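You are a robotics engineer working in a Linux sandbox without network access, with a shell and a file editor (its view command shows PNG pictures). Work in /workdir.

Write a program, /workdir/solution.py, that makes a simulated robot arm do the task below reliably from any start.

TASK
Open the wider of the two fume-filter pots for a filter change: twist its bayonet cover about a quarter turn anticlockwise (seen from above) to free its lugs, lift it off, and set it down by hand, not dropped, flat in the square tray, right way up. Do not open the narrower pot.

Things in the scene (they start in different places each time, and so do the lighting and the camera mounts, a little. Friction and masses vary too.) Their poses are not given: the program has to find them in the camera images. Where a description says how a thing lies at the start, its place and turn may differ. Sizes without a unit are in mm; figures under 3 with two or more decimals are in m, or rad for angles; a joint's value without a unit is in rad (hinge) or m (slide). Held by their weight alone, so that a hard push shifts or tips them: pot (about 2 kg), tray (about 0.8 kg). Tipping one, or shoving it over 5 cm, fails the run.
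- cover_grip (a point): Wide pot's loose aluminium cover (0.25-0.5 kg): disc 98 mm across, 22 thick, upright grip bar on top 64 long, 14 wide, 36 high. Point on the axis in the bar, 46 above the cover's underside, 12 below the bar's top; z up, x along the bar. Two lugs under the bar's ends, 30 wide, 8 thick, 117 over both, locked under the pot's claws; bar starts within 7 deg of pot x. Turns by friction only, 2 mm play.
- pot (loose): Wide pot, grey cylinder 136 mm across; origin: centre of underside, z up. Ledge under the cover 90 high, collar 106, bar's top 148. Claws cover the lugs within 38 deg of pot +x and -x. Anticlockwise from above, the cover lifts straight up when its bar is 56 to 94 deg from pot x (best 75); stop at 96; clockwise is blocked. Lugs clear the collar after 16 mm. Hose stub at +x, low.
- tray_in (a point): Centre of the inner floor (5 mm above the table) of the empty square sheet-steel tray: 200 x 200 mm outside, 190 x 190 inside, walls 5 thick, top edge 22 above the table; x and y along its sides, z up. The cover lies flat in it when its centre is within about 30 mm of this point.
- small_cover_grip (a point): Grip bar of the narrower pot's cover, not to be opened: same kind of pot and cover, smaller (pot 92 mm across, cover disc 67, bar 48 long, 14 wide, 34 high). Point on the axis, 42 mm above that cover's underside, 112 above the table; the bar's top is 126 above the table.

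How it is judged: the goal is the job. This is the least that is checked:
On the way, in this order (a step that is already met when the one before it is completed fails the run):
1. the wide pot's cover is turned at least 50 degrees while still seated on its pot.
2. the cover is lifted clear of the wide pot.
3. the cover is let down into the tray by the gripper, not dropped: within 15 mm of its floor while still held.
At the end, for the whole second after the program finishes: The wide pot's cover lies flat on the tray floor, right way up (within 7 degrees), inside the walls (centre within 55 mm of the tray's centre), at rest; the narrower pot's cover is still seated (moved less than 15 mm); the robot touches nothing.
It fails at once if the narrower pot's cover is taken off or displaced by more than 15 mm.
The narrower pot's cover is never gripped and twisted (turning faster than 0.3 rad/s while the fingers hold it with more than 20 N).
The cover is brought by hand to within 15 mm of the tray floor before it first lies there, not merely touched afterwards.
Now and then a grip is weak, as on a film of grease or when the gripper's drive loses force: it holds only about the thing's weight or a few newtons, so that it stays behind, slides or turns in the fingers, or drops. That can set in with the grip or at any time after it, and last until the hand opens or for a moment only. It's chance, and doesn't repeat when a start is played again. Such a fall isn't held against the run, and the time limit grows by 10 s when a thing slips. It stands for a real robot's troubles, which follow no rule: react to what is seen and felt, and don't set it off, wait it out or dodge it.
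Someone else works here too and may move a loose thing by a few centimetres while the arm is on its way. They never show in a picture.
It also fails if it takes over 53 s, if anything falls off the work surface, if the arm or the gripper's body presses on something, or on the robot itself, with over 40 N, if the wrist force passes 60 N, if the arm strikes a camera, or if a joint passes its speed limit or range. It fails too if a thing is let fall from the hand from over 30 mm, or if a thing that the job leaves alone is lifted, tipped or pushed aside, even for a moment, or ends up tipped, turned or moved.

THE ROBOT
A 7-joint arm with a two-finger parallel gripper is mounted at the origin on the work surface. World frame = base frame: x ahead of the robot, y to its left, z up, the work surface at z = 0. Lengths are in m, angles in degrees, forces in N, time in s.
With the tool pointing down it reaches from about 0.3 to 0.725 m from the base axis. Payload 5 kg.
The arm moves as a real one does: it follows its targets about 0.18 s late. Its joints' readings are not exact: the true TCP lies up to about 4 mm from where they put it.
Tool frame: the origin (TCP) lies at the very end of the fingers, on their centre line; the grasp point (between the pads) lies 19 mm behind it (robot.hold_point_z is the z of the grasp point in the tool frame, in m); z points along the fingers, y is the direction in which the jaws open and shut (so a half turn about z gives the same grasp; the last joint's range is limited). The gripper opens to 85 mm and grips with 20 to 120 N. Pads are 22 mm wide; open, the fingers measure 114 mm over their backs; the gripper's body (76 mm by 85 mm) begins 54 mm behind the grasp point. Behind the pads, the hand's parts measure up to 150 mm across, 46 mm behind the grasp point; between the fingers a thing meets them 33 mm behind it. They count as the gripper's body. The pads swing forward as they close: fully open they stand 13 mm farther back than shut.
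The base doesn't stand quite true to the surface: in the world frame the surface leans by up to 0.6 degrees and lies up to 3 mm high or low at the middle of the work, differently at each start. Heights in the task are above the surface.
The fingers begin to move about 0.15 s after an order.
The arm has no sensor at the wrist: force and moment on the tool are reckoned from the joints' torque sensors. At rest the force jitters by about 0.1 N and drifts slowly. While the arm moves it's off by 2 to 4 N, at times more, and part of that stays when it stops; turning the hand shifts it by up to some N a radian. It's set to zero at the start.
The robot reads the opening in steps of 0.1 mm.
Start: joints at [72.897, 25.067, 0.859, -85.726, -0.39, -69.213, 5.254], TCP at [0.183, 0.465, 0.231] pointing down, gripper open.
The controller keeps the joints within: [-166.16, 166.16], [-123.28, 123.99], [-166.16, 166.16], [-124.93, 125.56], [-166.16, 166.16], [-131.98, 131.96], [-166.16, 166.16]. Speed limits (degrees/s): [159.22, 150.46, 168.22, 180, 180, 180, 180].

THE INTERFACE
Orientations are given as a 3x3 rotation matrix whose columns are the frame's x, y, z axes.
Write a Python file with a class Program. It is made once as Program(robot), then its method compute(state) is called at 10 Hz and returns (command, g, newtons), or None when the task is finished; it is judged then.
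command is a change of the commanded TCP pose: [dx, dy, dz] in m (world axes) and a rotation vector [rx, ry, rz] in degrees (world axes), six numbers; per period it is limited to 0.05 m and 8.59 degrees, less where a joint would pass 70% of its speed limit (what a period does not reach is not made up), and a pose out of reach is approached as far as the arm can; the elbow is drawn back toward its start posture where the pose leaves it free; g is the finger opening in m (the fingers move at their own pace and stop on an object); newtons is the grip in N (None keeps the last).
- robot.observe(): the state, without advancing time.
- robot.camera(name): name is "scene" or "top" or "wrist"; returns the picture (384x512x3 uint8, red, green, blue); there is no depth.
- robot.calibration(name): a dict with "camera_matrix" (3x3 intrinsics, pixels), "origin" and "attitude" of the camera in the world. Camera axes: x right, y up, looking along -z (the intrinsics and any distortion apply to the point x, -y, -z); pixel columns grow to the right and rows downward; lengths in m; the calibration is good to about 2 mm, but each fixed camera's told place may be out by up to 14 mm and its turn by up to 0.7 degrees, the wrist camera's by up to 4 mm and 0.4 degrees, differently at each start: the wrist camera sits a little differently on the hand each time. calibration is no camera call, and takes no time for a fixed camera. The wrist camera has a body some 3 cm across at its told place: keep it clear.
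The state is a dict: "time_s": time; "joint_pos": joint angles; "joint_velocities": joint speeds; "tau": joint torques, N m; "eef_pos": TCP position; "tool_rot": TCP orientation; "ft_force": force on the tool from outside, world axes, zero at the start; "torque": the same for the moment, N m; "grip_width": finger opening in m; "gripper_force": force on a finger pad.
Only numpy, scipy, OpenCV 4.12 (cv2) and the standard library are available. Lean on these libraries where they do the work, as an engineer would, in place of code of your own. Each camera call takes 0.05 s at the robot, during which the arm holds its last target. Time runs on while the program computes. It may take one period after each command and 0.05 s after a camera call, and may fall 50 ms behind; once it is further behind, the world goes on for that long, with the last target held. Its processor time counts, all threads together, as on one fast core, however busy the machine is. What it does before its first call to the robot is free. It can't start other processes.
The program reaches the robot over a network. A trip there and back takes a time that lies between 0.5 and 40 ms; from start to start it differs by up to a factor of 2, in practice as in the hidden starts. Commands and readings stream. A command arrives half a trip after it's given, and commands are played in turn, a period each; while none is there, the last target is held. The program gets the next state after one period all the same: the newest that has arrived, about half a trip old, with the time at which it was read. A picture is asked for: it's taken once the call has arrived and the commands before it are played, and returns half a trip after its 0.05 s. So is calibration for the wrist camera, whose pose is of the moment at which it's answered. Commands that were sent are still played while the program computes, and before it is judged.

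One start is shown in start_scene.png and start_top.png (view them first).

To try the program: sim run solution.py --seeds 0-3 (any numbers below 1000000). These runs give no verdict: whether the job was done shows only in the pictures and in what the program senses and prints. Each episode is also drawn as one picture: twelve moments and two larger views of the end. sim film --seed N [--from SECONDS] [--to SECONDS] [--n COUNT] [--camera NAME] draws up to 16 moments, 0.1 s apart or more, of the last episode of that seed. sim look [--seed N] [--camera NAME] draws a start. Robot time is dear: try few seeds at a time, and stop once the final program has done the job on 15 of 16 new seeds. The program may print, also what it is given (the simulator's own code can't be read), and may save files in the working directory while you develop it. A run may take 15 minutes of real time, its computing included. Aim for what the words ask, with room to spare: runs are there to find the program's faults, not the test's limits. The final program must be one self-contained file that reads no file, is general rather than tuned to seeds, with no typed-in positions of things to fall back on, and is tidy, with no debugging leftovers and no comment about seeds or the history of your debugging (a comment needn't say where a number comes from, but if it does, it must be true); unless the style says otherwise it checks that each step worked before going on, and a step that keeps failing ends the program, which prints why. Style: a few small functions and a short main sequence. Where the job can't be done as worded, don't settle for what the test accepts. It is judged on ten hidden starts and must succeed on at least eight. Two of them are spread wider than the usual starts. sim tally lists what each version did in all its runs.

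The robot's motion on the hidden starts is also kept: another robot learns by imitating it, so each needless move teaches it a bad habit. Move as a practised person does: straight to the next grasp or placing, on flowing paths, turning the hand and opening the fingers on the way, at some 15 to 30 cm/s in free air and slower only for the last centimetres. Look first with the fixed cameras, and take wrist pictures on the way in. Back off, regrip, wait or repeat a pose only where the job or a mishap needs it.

View /workdir/start_scene.png

View /workdir/start_top.png

```bash
cd /workdir; ls -la; sim --help; sim run --help; sim look --help; sim film --help; nproc; python3 -c "import cv2,scipy,sys;print(cv2.__version__,scipy.__version__,sys.version)"
```

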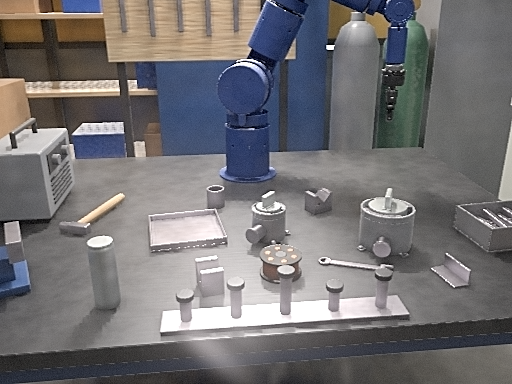

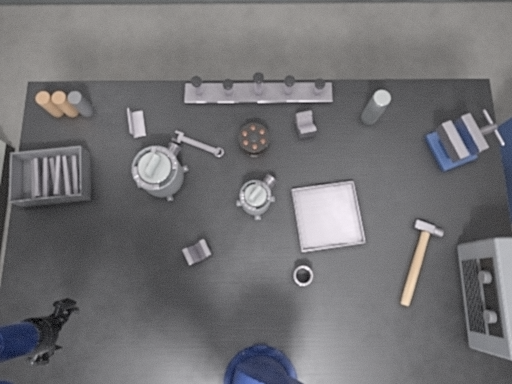

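```text
total 580
drwxr-xr-x  3 agent agent   4096 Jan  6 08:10 .
drwxr-xr-x 23 root  root    4096 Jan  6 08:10 ..
drwxr-xr-x  2 agent agent   4096 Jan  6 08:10 pics
-rw-r--r--  1 agent agent 305966 Jan  1  1970 start_scene.png
-rw-r--r--  1 agent agent 273749 Jan  1  1970 start_top.png
usage: sim [-h] {run,look,film,tally} ...

positional arguments:
  {run,look,film,tally}

options:
  -h, --help            show this help message and exit
usage: sim run [-h] [--seeds SEEDS] [--film] program

positional arguments:
  program

options:
  -h, --help     show this help message and exit
  --seeds SEEDS
  --film
usage: sim look [-h] [--seed SEED] [--camera CAMERA]

options:
  -h, --help       show this help message and exit
  --seed SEED
  --camera CAMERA
usage: sim film [-h] [--seed SEED] [--from START] [--to STOP] [--n N]
                [--camera CAMERA]

options:
  -h, --help       show this help message and exit
  --seed SEED
  --from START
  --to STOP
  --n N
  --camera CAMERA
4
4.12.0 1.16.1 3.13.15 (main, Aug  5 2026, 12:25:43) [GCC 15.3.0]
```

```bash
cd /workdir; for s in 0 1 2; do sim look --seed $s --camera top; done; sim look --seed 0 --camera wrist; sim look --seed 1; ls -la pics; sim tally
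```

```text
picture: /workdir/pics/look_1.png
picture: /workdir/pics/look_2.png
picture: /workdir/pics/look_3.png
picture: /workdir/pics/look_4.png
picture: /workdir/pics/look_5.png
total 1392
drwxr-xr-x 2 agent agent   4096 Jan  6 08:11 .
drwxr-xr-x 3 agent agent   4096 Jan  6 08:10 ..
-rw-r--r-- 1 agent agent 279999 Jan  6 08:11 look_1.png
-rw-r--r-- 1 agent agent 278091 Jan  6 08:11 look_2.png
-rw-r--r-- 1 agent agent 284458 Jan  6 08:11 look_3.png
-rw-r--r-- 1 agent agent 251181 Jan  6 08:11 look_4.png
-rw-r--r-- 1 agent agent 314905 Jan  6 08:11 look_5.png
no runs yet
```

```bash
cd /workdir; for s in 3 4 5 6 7 8 9 10 11; do sim look --seed $s --camera top; done; python3 -c "
import cv2,numpy as np
ims=[cv2.imread(f'pics/look_{i}.png') for i in [1,2,3,6,7,8,9,10,11,12,13,14]]
cv2.imwrite('m.png',np.vstack([np.hstack(ims[i:i+3]) for i in range(0,12,3)]))"
```

View /workdir/m.png

View /workdir/pics/look_4.png

```text
picture: /workdir/pics/look_6.png
picture: /workdir/pics/look_7.png
picture: /workdir/pics/look_8.png
picture: /workdir/pics/look_9.png
picture: /workdir/pics/look_10.png
picture: /workdir/pics/look_11.png
picture: /workdir/pics/look_12.png
picture: /workdir/pics/look_13.png
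picture: /workdir/pics/look_14.png
```

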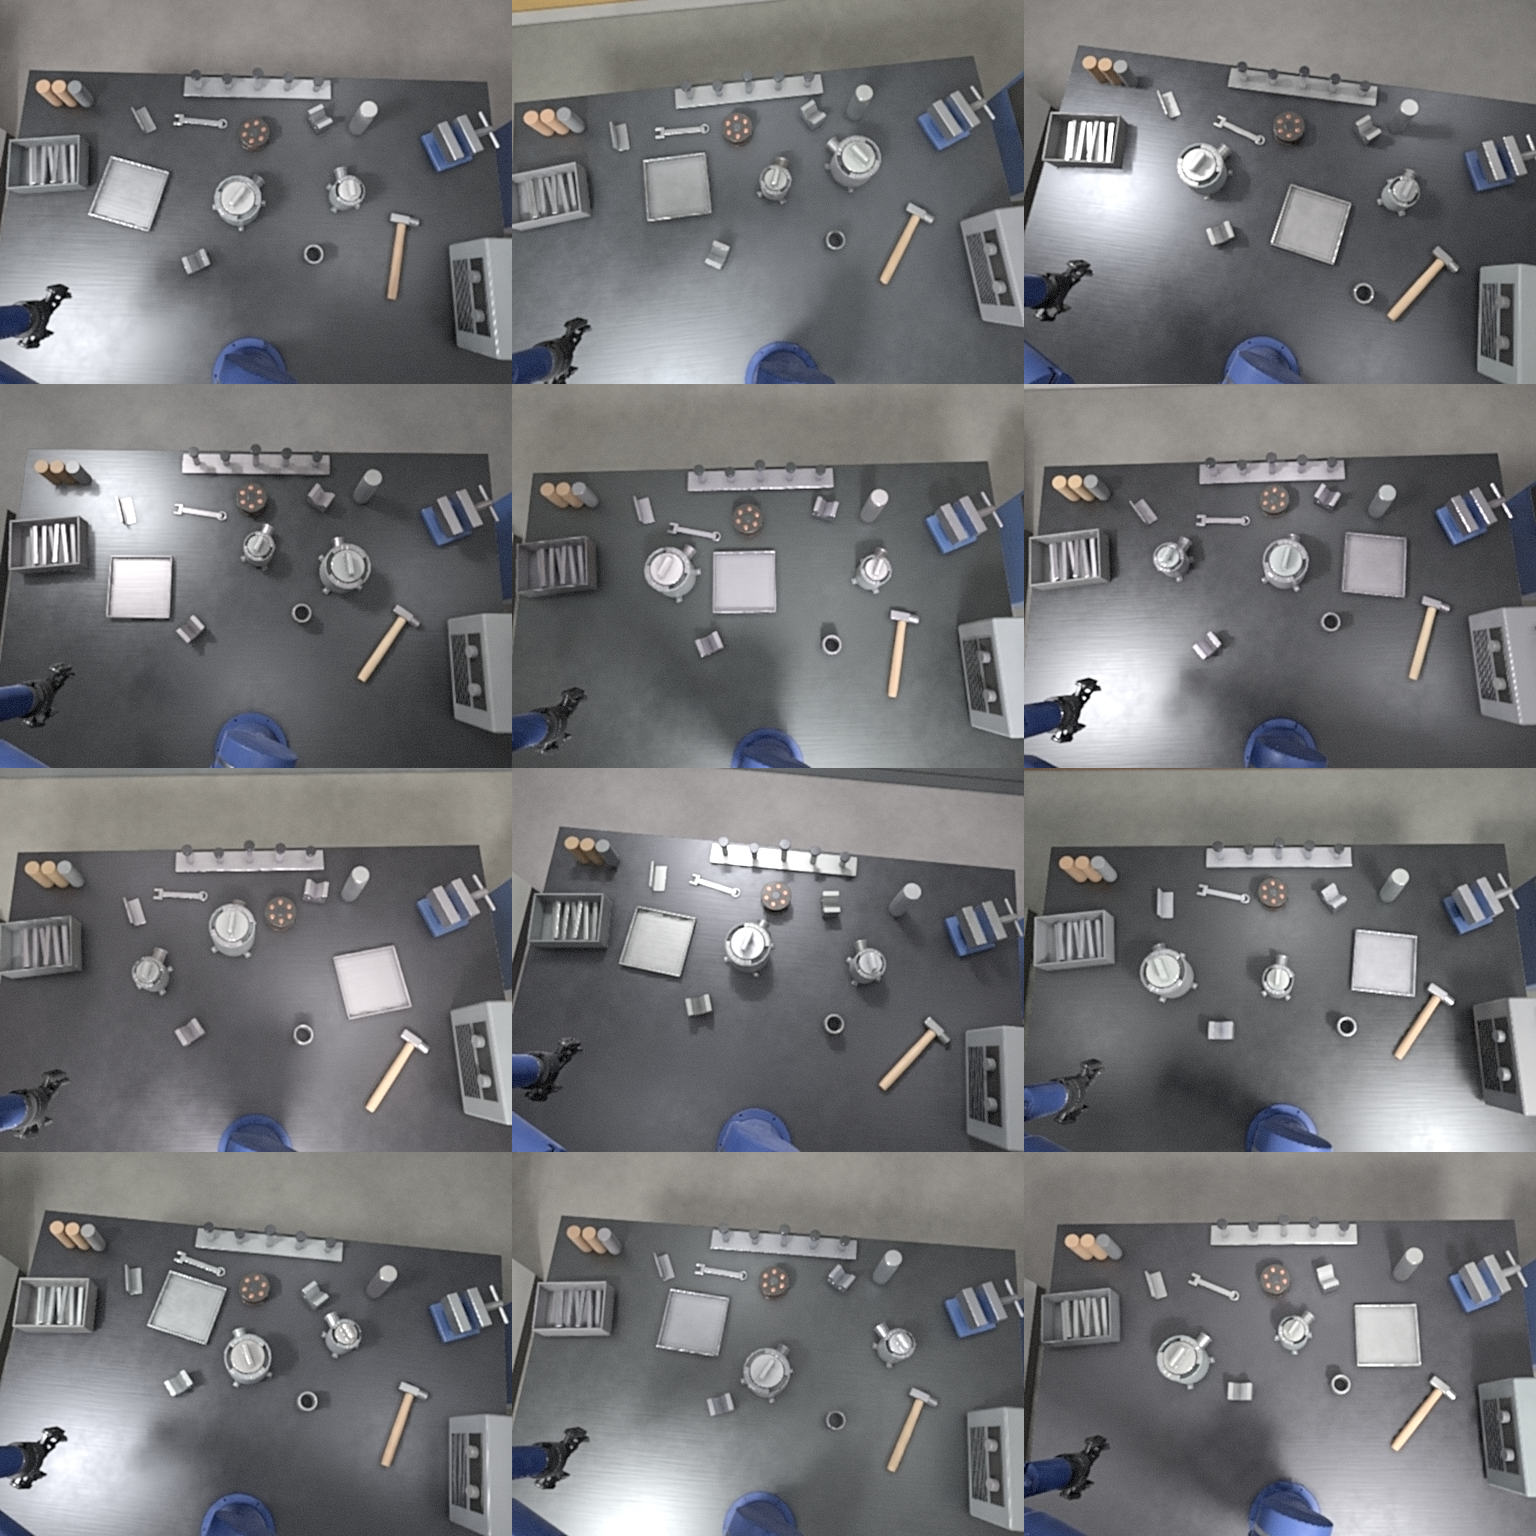

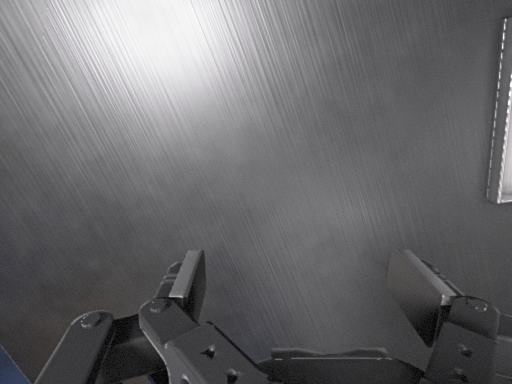

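```bash
cd /workdir; mkdir -p d; cat > probe.py <<'E'
import numpy as np, pickle, time, glob
class Program:
    def __init__(s, robot): s.r=robot
    def compute(s, st):
        d={n:(s.r.camera(n), s.r.calibration(n)) for n in ('top','scene','wrist')}
        d['st']=st
        np.set_printoptions(precision=4,suppress=True)
        for n in ('top','scene','wrist'): print(n,d[n][1])
        print(st, s.r.hold_point_z, [a for a in dir(s.r) if a[0]!='_'])
        pickle.dump(d,open('/workdir/d/p_%d.pkl'%time.time_ns(),'wb'))
        return None
E
sim run probe.py --seeds 0-1; ls d
```

```text
seed 0: ran (1.5 s)
  peaks (forces smoothed over 0.04 s; joint_speed as a share of its limit): {'wrist_N': 0.02, 'joint_speed': 0.0}
  printed:
    top {'camera_matrix': array([[388.8758,   0.    , 255.1681],
           [  0.    , 388.8758, 196.0424],
           [  0.    ,   0.    ,   1.    ]]), 'origin': array([ 0.2788, -0.0123,  1.2386]), 'attitude': array([[ 0.0164,  0.9772, -0.2116],
           [-0.9999,  0.0154, -0.006 ],
           [-0.0026,  0.2117,  0.9773]])}
    scene {'camera_matrix': array([[488.9793,   0.    , 262.1813],
           [  0.    , 488.9793, 192.6404],
           [  0.    ,   0.    ,   1.    ]]), 'origin': array([ 1.7756, -0.1877,  0.6063]), 'attitude': array([[ 0.1343, -0.3605,  0.923 ],
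           [ 0.9908,  0.0325, -0.1315],
           [ 0.0174,  0.9322,  0.3616]])}
    wrist {'camera_matrix': array([[309.0426,   0.    , 253.6895],
           [  0.    , 309.0426, 191.33  ],
           [  0.    ,   0.    ,   1.    ]]), 'origin': array([0.1924, 0.5405, 0.3736]), 'attitude': array([[ 0.9311,  0.3494,  0.1048],
           [-0.3647,  0.8916,  0.2683],
           [ 0.0003, -0.288 ,  0.9576]])}
    {'time_s': 0.0, 'joint_pos': array([ 72.8973,  25.1037,   0.8644, -85.7608,  -0.3848, -69.2134,
             5.2542]), 'joint_velocities': array([-0.0369, -0.0165, -0.0314, -0.0018,  0.016 ,  0.0527,  0.0172]), 'tau': array([ -0.0701, -71.6548,  -3.441 ,  18.8243,  -1.1038,  -0.0221,
             0.0505]), 'eef_pos': array([0.1824, 0.4651, 0.2308]), 'tool_rot': array([[ 0.365 ,  0.931 , -0.0005],
           [ 0.931 , -0.365 , -0.0012],
           [-0.0013, -0.    , -1.    ]]), 'ft_force': array([0., 0., 0.]), 'torque': array([-0.0035, -0.0023, -0.0053]), 'gripper_force': 0.0, 'grip_width': 0.085344} -0.0187 ['MotionError', 'calibration', 'camera', 'hold_point_z', 'observe']
seed 1: ran (1.49 s)
  peaks (forces smoothed over 0.04 s; joint_speed as a share of its limit): {'wrist_N': 0.02, 'joint_speed': 0.0}
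  printed:
    top {'camera_matrix': array([[388.8758,   0.    , 255.1681],
           [  0.    , 388.8758, 196.0424],
           [  0.    ,   0.    ,   1.    ]]), 'origin': array([0.278 , 0.0189, 1.2134]), 'attitude': array([[-0.1132,  0.971 , -0.2107],
           [-0.9936, -0.1117,  0.0192],
           [-0.0049,  0.2115,  0.9774]])}
    scene {'camera_matrix': array([[488.9793,   0.    , 262.1813],
           [  0.    , 488.9793, 192.6404],
           [  0.    ,   0.    ,   1.    ]]), 'origin': array([ 1.768 , -0.1609,  0.5873]), 'attitude': array([[ 0.1257, -0.3742,  0.9188],
           [ 0.9919,  0.063 , -0.1101],
           [-0.0167,  0.9252,  0.3791]])}
    wrist {'camera_matrix': array([[309.0426,   0.    , 253.6895],
           [  0.    , 309.0426, 191.33  ],
           [  0.    ,   0.    ,   1.    ]]), 'origin': array([0.1924, 0.5405, 0.3736]), 'attitude': array([[ 0.9311,  0.3493,  0.1048],
           [-0.3647,  0.8916,  0.2683],
           [ 0.0003, -0.288 ,  0.9576]])}
    {'time_s': 0.0, 'joint_pos': array([ 72.8979,  25.1035,   0.8643, -85.7611,  -0.3847, -69.2132,
             5.254 ]), 'joint_velocities': array([-0.0326,  0.0003,  0.0347,  0.0397,  0.0096,  0.0318,  0.0204]), 'tau': array([ -0.5121, -52.264 ,  -3.4861,  18.9758,  -1.0769,   0.0221,
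             0.0497]), 'eef_pos': array([0.1824, 0.4651, 0.2308]), 'tool_rot': array([[ 0.365 ,  0.931 , -0.0005],
           [ 0.931 , -0.365 , -0.0012],
           [-0.0013, -0.    , -1.    ]]), 'ft_force': array([0., 0., 0.]), 'torque': array([ 0.0052, -0.0119,  0.0035]), 'gripper_force': 0.0, 'grip_width': 0.085344} -0.0187 ['MotionError', 'calibration', 'camera', 'hold_point_z', 'observe']
2 run
p_1799223128492534235.pkl
p_1799223129354837198.pkl
```

```bash
cd /workdir; cat > v.py <<'E'
import pickle,glob,cv2,numpy as np
def proj(P,c):
    q=(np.asarray(P)-c['origin'])@c['attitude']*[1,-1,-1]
    u=q@c['camera_matrix'].T
    return u[...,:2]/u[...,2:]
out=[]
for f in sorted(glob.glob('d/p_*'))[:2]:
    d=pickle.load(open(f,'rb')); im,c=d['top']
    X,Y=np.meshgrid(np.arange(.8,.25,-.001),np.arange(.6,-.6,-.001),indexing='ij')
    u=proj(np.dstack([X,Y,X*0+.11]),c).astype('f4')
    out.append(cv2.remap(im,u,None,cv2.INTER_CUBIC)[...,::-1])
cv2.imwrite('m.png',np.vstack(out))
E
python3 v.py
```

View /workdir/m.png

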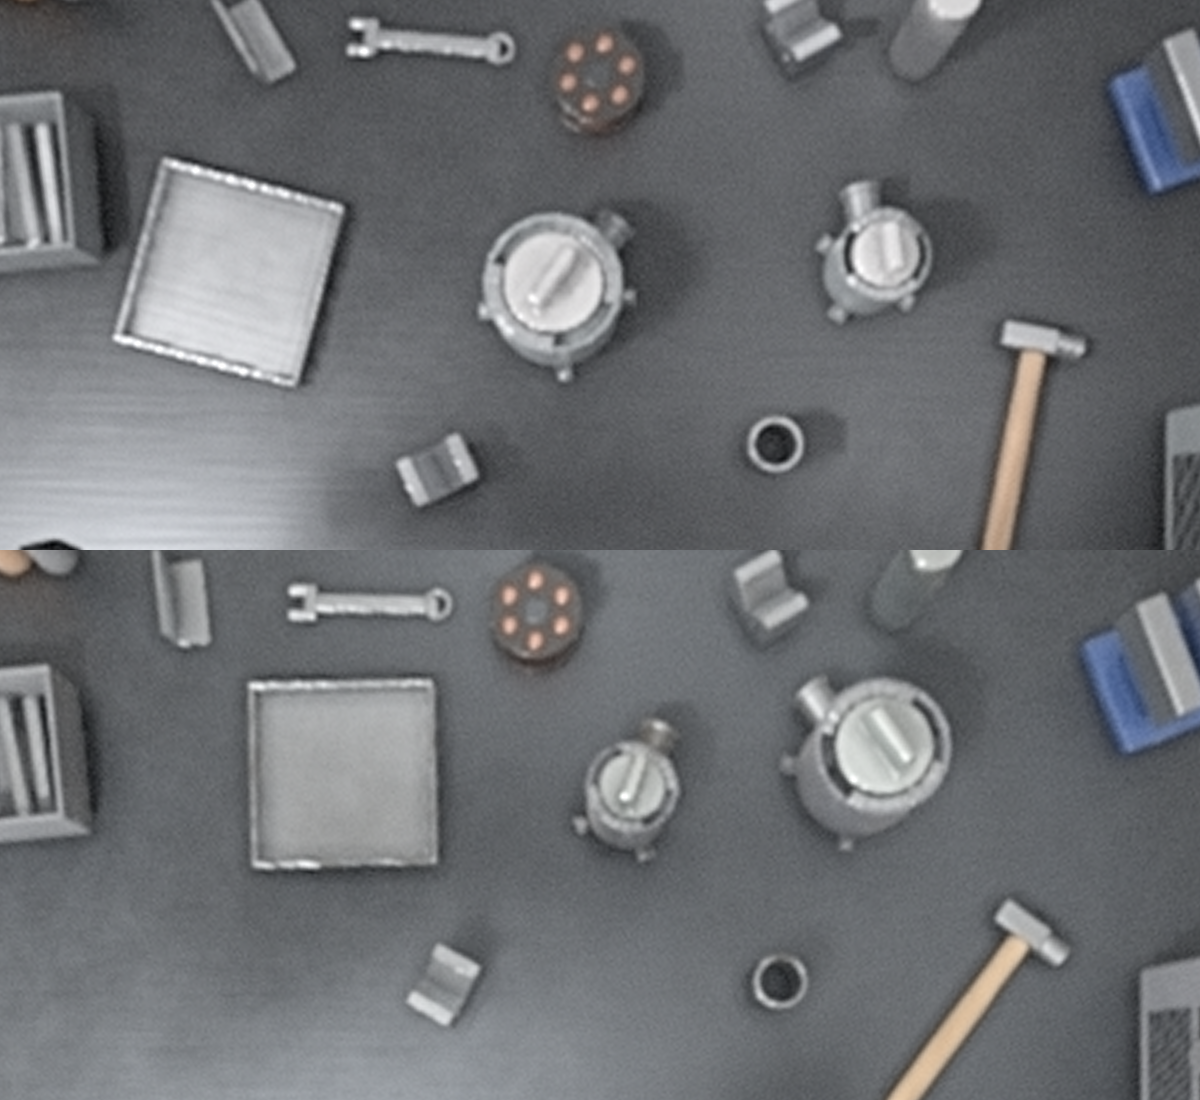

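```bash
cd /workdir; cat > vis.py <<'E'
import cv2,numpy as np
def project(P,c):
    q=(np.asarray(P)-c['origin'])@c['attitude']*[1,-1,-1]
    u=q@c['camera_matrix'].T
    return u[...,:2]/u[...,2:]
def ring(r,n=72):
    a=np.linspace(0,2*np.pi,n,endpoint=False)
    return np.c_[r*np.cos(a),r*np.sin(a),a]
def box(l,w,step=.002):
    x=np.arange(-l/2+step/2,l/2,step); y=np.arange(-w/2+step/2,w/2,step)
    return np.array([(a,s*w/2,np.pi/2) for a in x for s in(-1,1)]+[(s*l/2,b,0) for b in y for s in(-1,1)])
def match(view,outline,z,centre,span,cell,yaws=(0,),k=6):
    im,c=view
    r=int(np.hypot(*outline[:,:2].T).max()/cell)+2
    n=(np.array(span)/cell).astype(int)+r
    gx=centre[0]+cell*np.arange(-n[0],n[0]+1); gy=centre[1]+cell*np.arange(-n[1],n[1]+1)
    X,Y=np.meshgrid(gx,gy)
    u=project(np.dstack([X,Y,X*0+z]),c).astype('f4')
    g=cv2.remap(cv2.cvtColor(im,cv2.COLOR_RGB2GRAY).astype('f4'),u,None,cv2.INTER_LINEAR,borderMode=cv2.BORDER_REPLICATE)
    g=cv2.GaussianBlur(g,(0,0),.8)
    dx,dy=cv2.Sobel(g,-1,1,0,scale=1/8),cv2.Sobel(g,-1,0,1,scale=1/8)
    F=np.dstack([dx*dx-dy*dy,2*dx*dy])/(dx*dx+dy*dy+k*k)[...,None]
    best=(-1,)
    for a in yaws:
        p=(outline[:,0]+1j*outline[:,1])*np.exp(1j*a)/cell+r*(1+1j)
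        T=np.zeros((2*r+1,2*r+1,2),'f4'); t=2*(outline[:,2]+a)
        np.add.at(T,(p.imag.round().astype(int),p.real.round().astype(int)),np.c_[np.cos(t),np.sin(t)]/len(t))
        _,s,_,(i,j)=cv2.minMaxLoc(cv2.matchTemplate(F,T,cv2.TM_CCORR))
        if s>best[0]: best=(s,gx[i+r],gy[j+r],a)
    return best
def draw(im,c,outline,z,b,S=1):
    p=(outline[:,0]+1j*outline[:,1])*np.exp(1j*b[3])
    for u in project(np.c_[p.real+b[1],p.imag+b[2],p.real*0+z],c): cv2.circle(im,tuple(((u+.5)*S-.5).round().astype(int)),0,(0,0,255),-1)
E
cat > t1.py <<'E'
from vis import *; import pickle,glob,time
ds=[pickle.load(open(f,'rb'))['top'] for f in sorted(glob.glob('d/p_*'))]
vs=ds+[(cv2.imread(f'pics/look_{i}.png')[...,::-1].copy(),ds[0][1]) for i in [3,6,7,8,9,10,11,12,13,14]]
o=[]
for v in vs:
    t=time.process_time()
    POT=np.r_[ring(.049),ring(.068)]
    p=match(v,POT,.11,(.52,0),(.22,.5),.0025,k=3)
    b=match(v,box(.064,.014),.148,p[1:3],(.004,.004),.002,np.radians(np.arange(-90,90,4)),k=3)
    tr=match(v,box(.2,.2),.02,(.52,0),(.22,.5),.004,np.radians(np.arange(-45,45,3)),k=3)
    print(np.round(p,3),np.round(b,3),np.round(tr,3),time.process_time()-t)
    im=cv2.resize(v[0][...,::-1],None,fx=2,fy=2,interpolation=cv2.INTER_CUBIC)
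    draw(im,v[1],POT,.11,p,2);draw(im,v[1],box(.064,.014),.148,b,2);draw(im,v[1],box(.2,.2),.02,tr,2)
    o.append(im[220:540,150:850])
cv2.imwrite('m.png',np.vstack([np.hstack(o[i:i+2]) for i in range(0,12,2)]))
E
python3 t1.py
```

View /workdir/m.png

```text
[0.859 0.518 0.048 0.   ] [ 0.572  0.516  0.046 -0.663] [ 0.896  0.548  0.404 -0.262] 0.27433663100000005
[ 0.78   0.6   -0.285  0.   ] [ 0.755  0.602 -0.281  0.593] [0.904 0.6   0.28  0.   ] 0.2555375099999999
[0.84  0.618 0.24  0.   ] [ 0.492  0.614  0.24  -0.524] [ 0.888  0.456 -0.112 -0.314] 0.25914679100000004
[ 0.867  0.572 -0.28   0.   ] [ 0.738  0.574 -0.278  0.105] [0.876 0.516 0.352 0.   ] 0.2684571090000001
[0.894 0.555 0.298 0.   ] [ 0.597  0.551  0.294 -0.384] [0.927 0.54  0.068 0.052] 0.2572700239999999
[ 0.841  0.585 -0.022  0.   ] [ 0.686  0.587 -0.018 -0.244] [ 0.908  0.6   -0.312 -0.105] 0.2507318190000001
[0.847 0.643 0.068 0.   ] [ 0.637  0.643  0.068 -0.105] [ 0.929  0.492 -0.376  0.209] 0.2475828240000002
[0.822 0.585 0.055 0.   ] [ 0.51   0.589  0.059 -0.314] [ 0.9    0.612  0.356 -0.209] 0.24908861500000024
[0.832 0.498 0.34  0.   ] [0.761 0.498 0.336 0.454] [ 0.922  0.556 -0.344 -0.105] 0.2489145279999998
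[0.801 0.498 0.018 0.   ] [0.702 0.5   0.02  0.314] [ 0.927  0.68   0.224 -0.314] 0.251208181
[ 0.807  0.455 -0.005  0.   ] [ 0.656  0.455 -0.005 -0.524] [ 0.879  0.628  0.24  -0.157] 0.2492275479999999
[0.789 0.49  0.292 0.   ] [ 0.769  0.486  0.288 -0.593] [ 0.908  0.592 -0.352  0.   ] 0.2516194949999999
```

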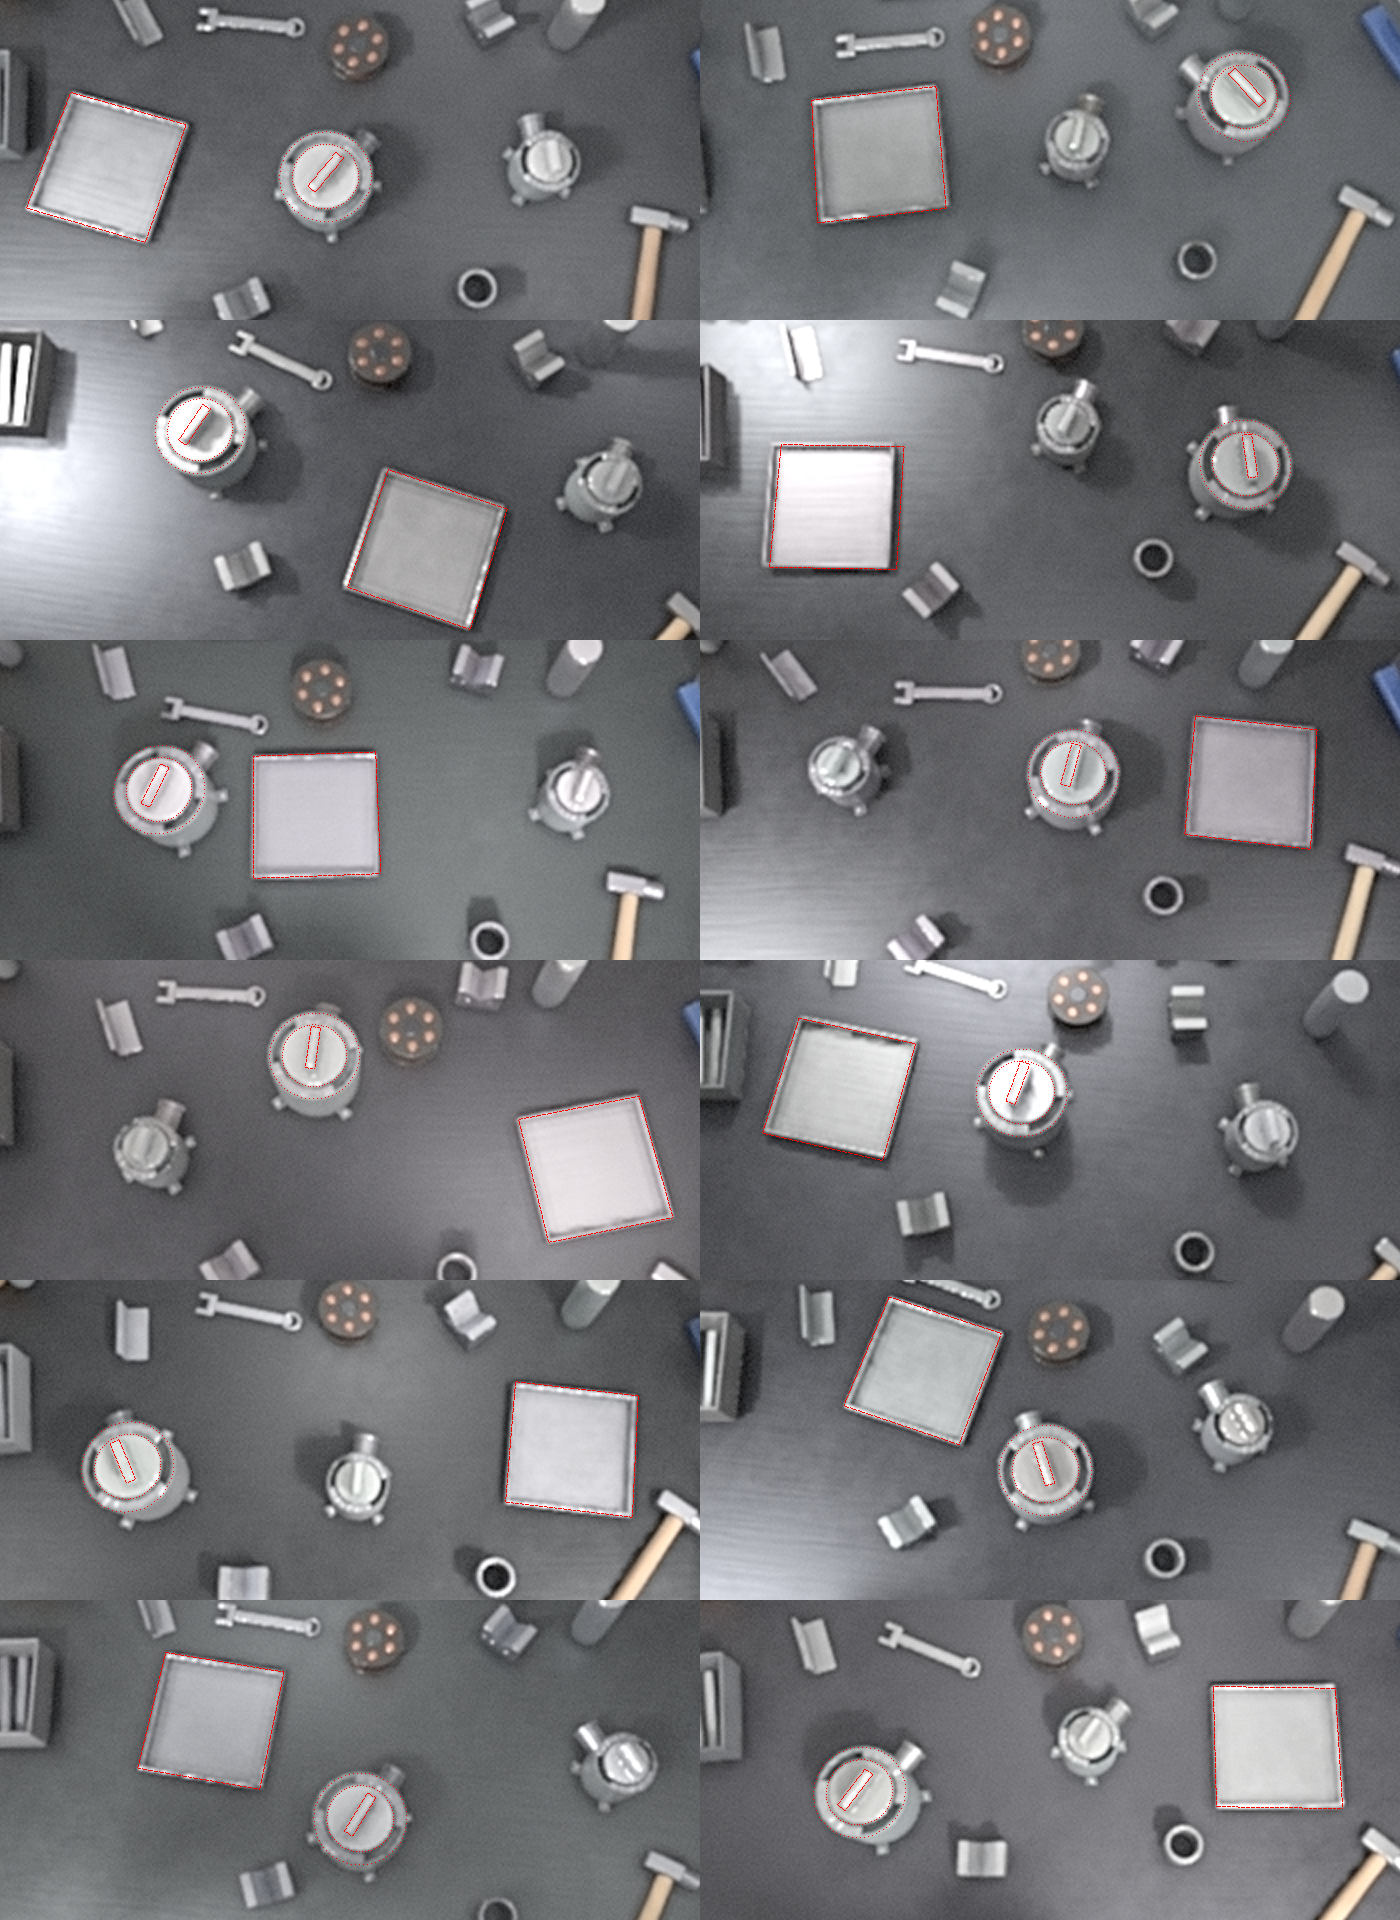

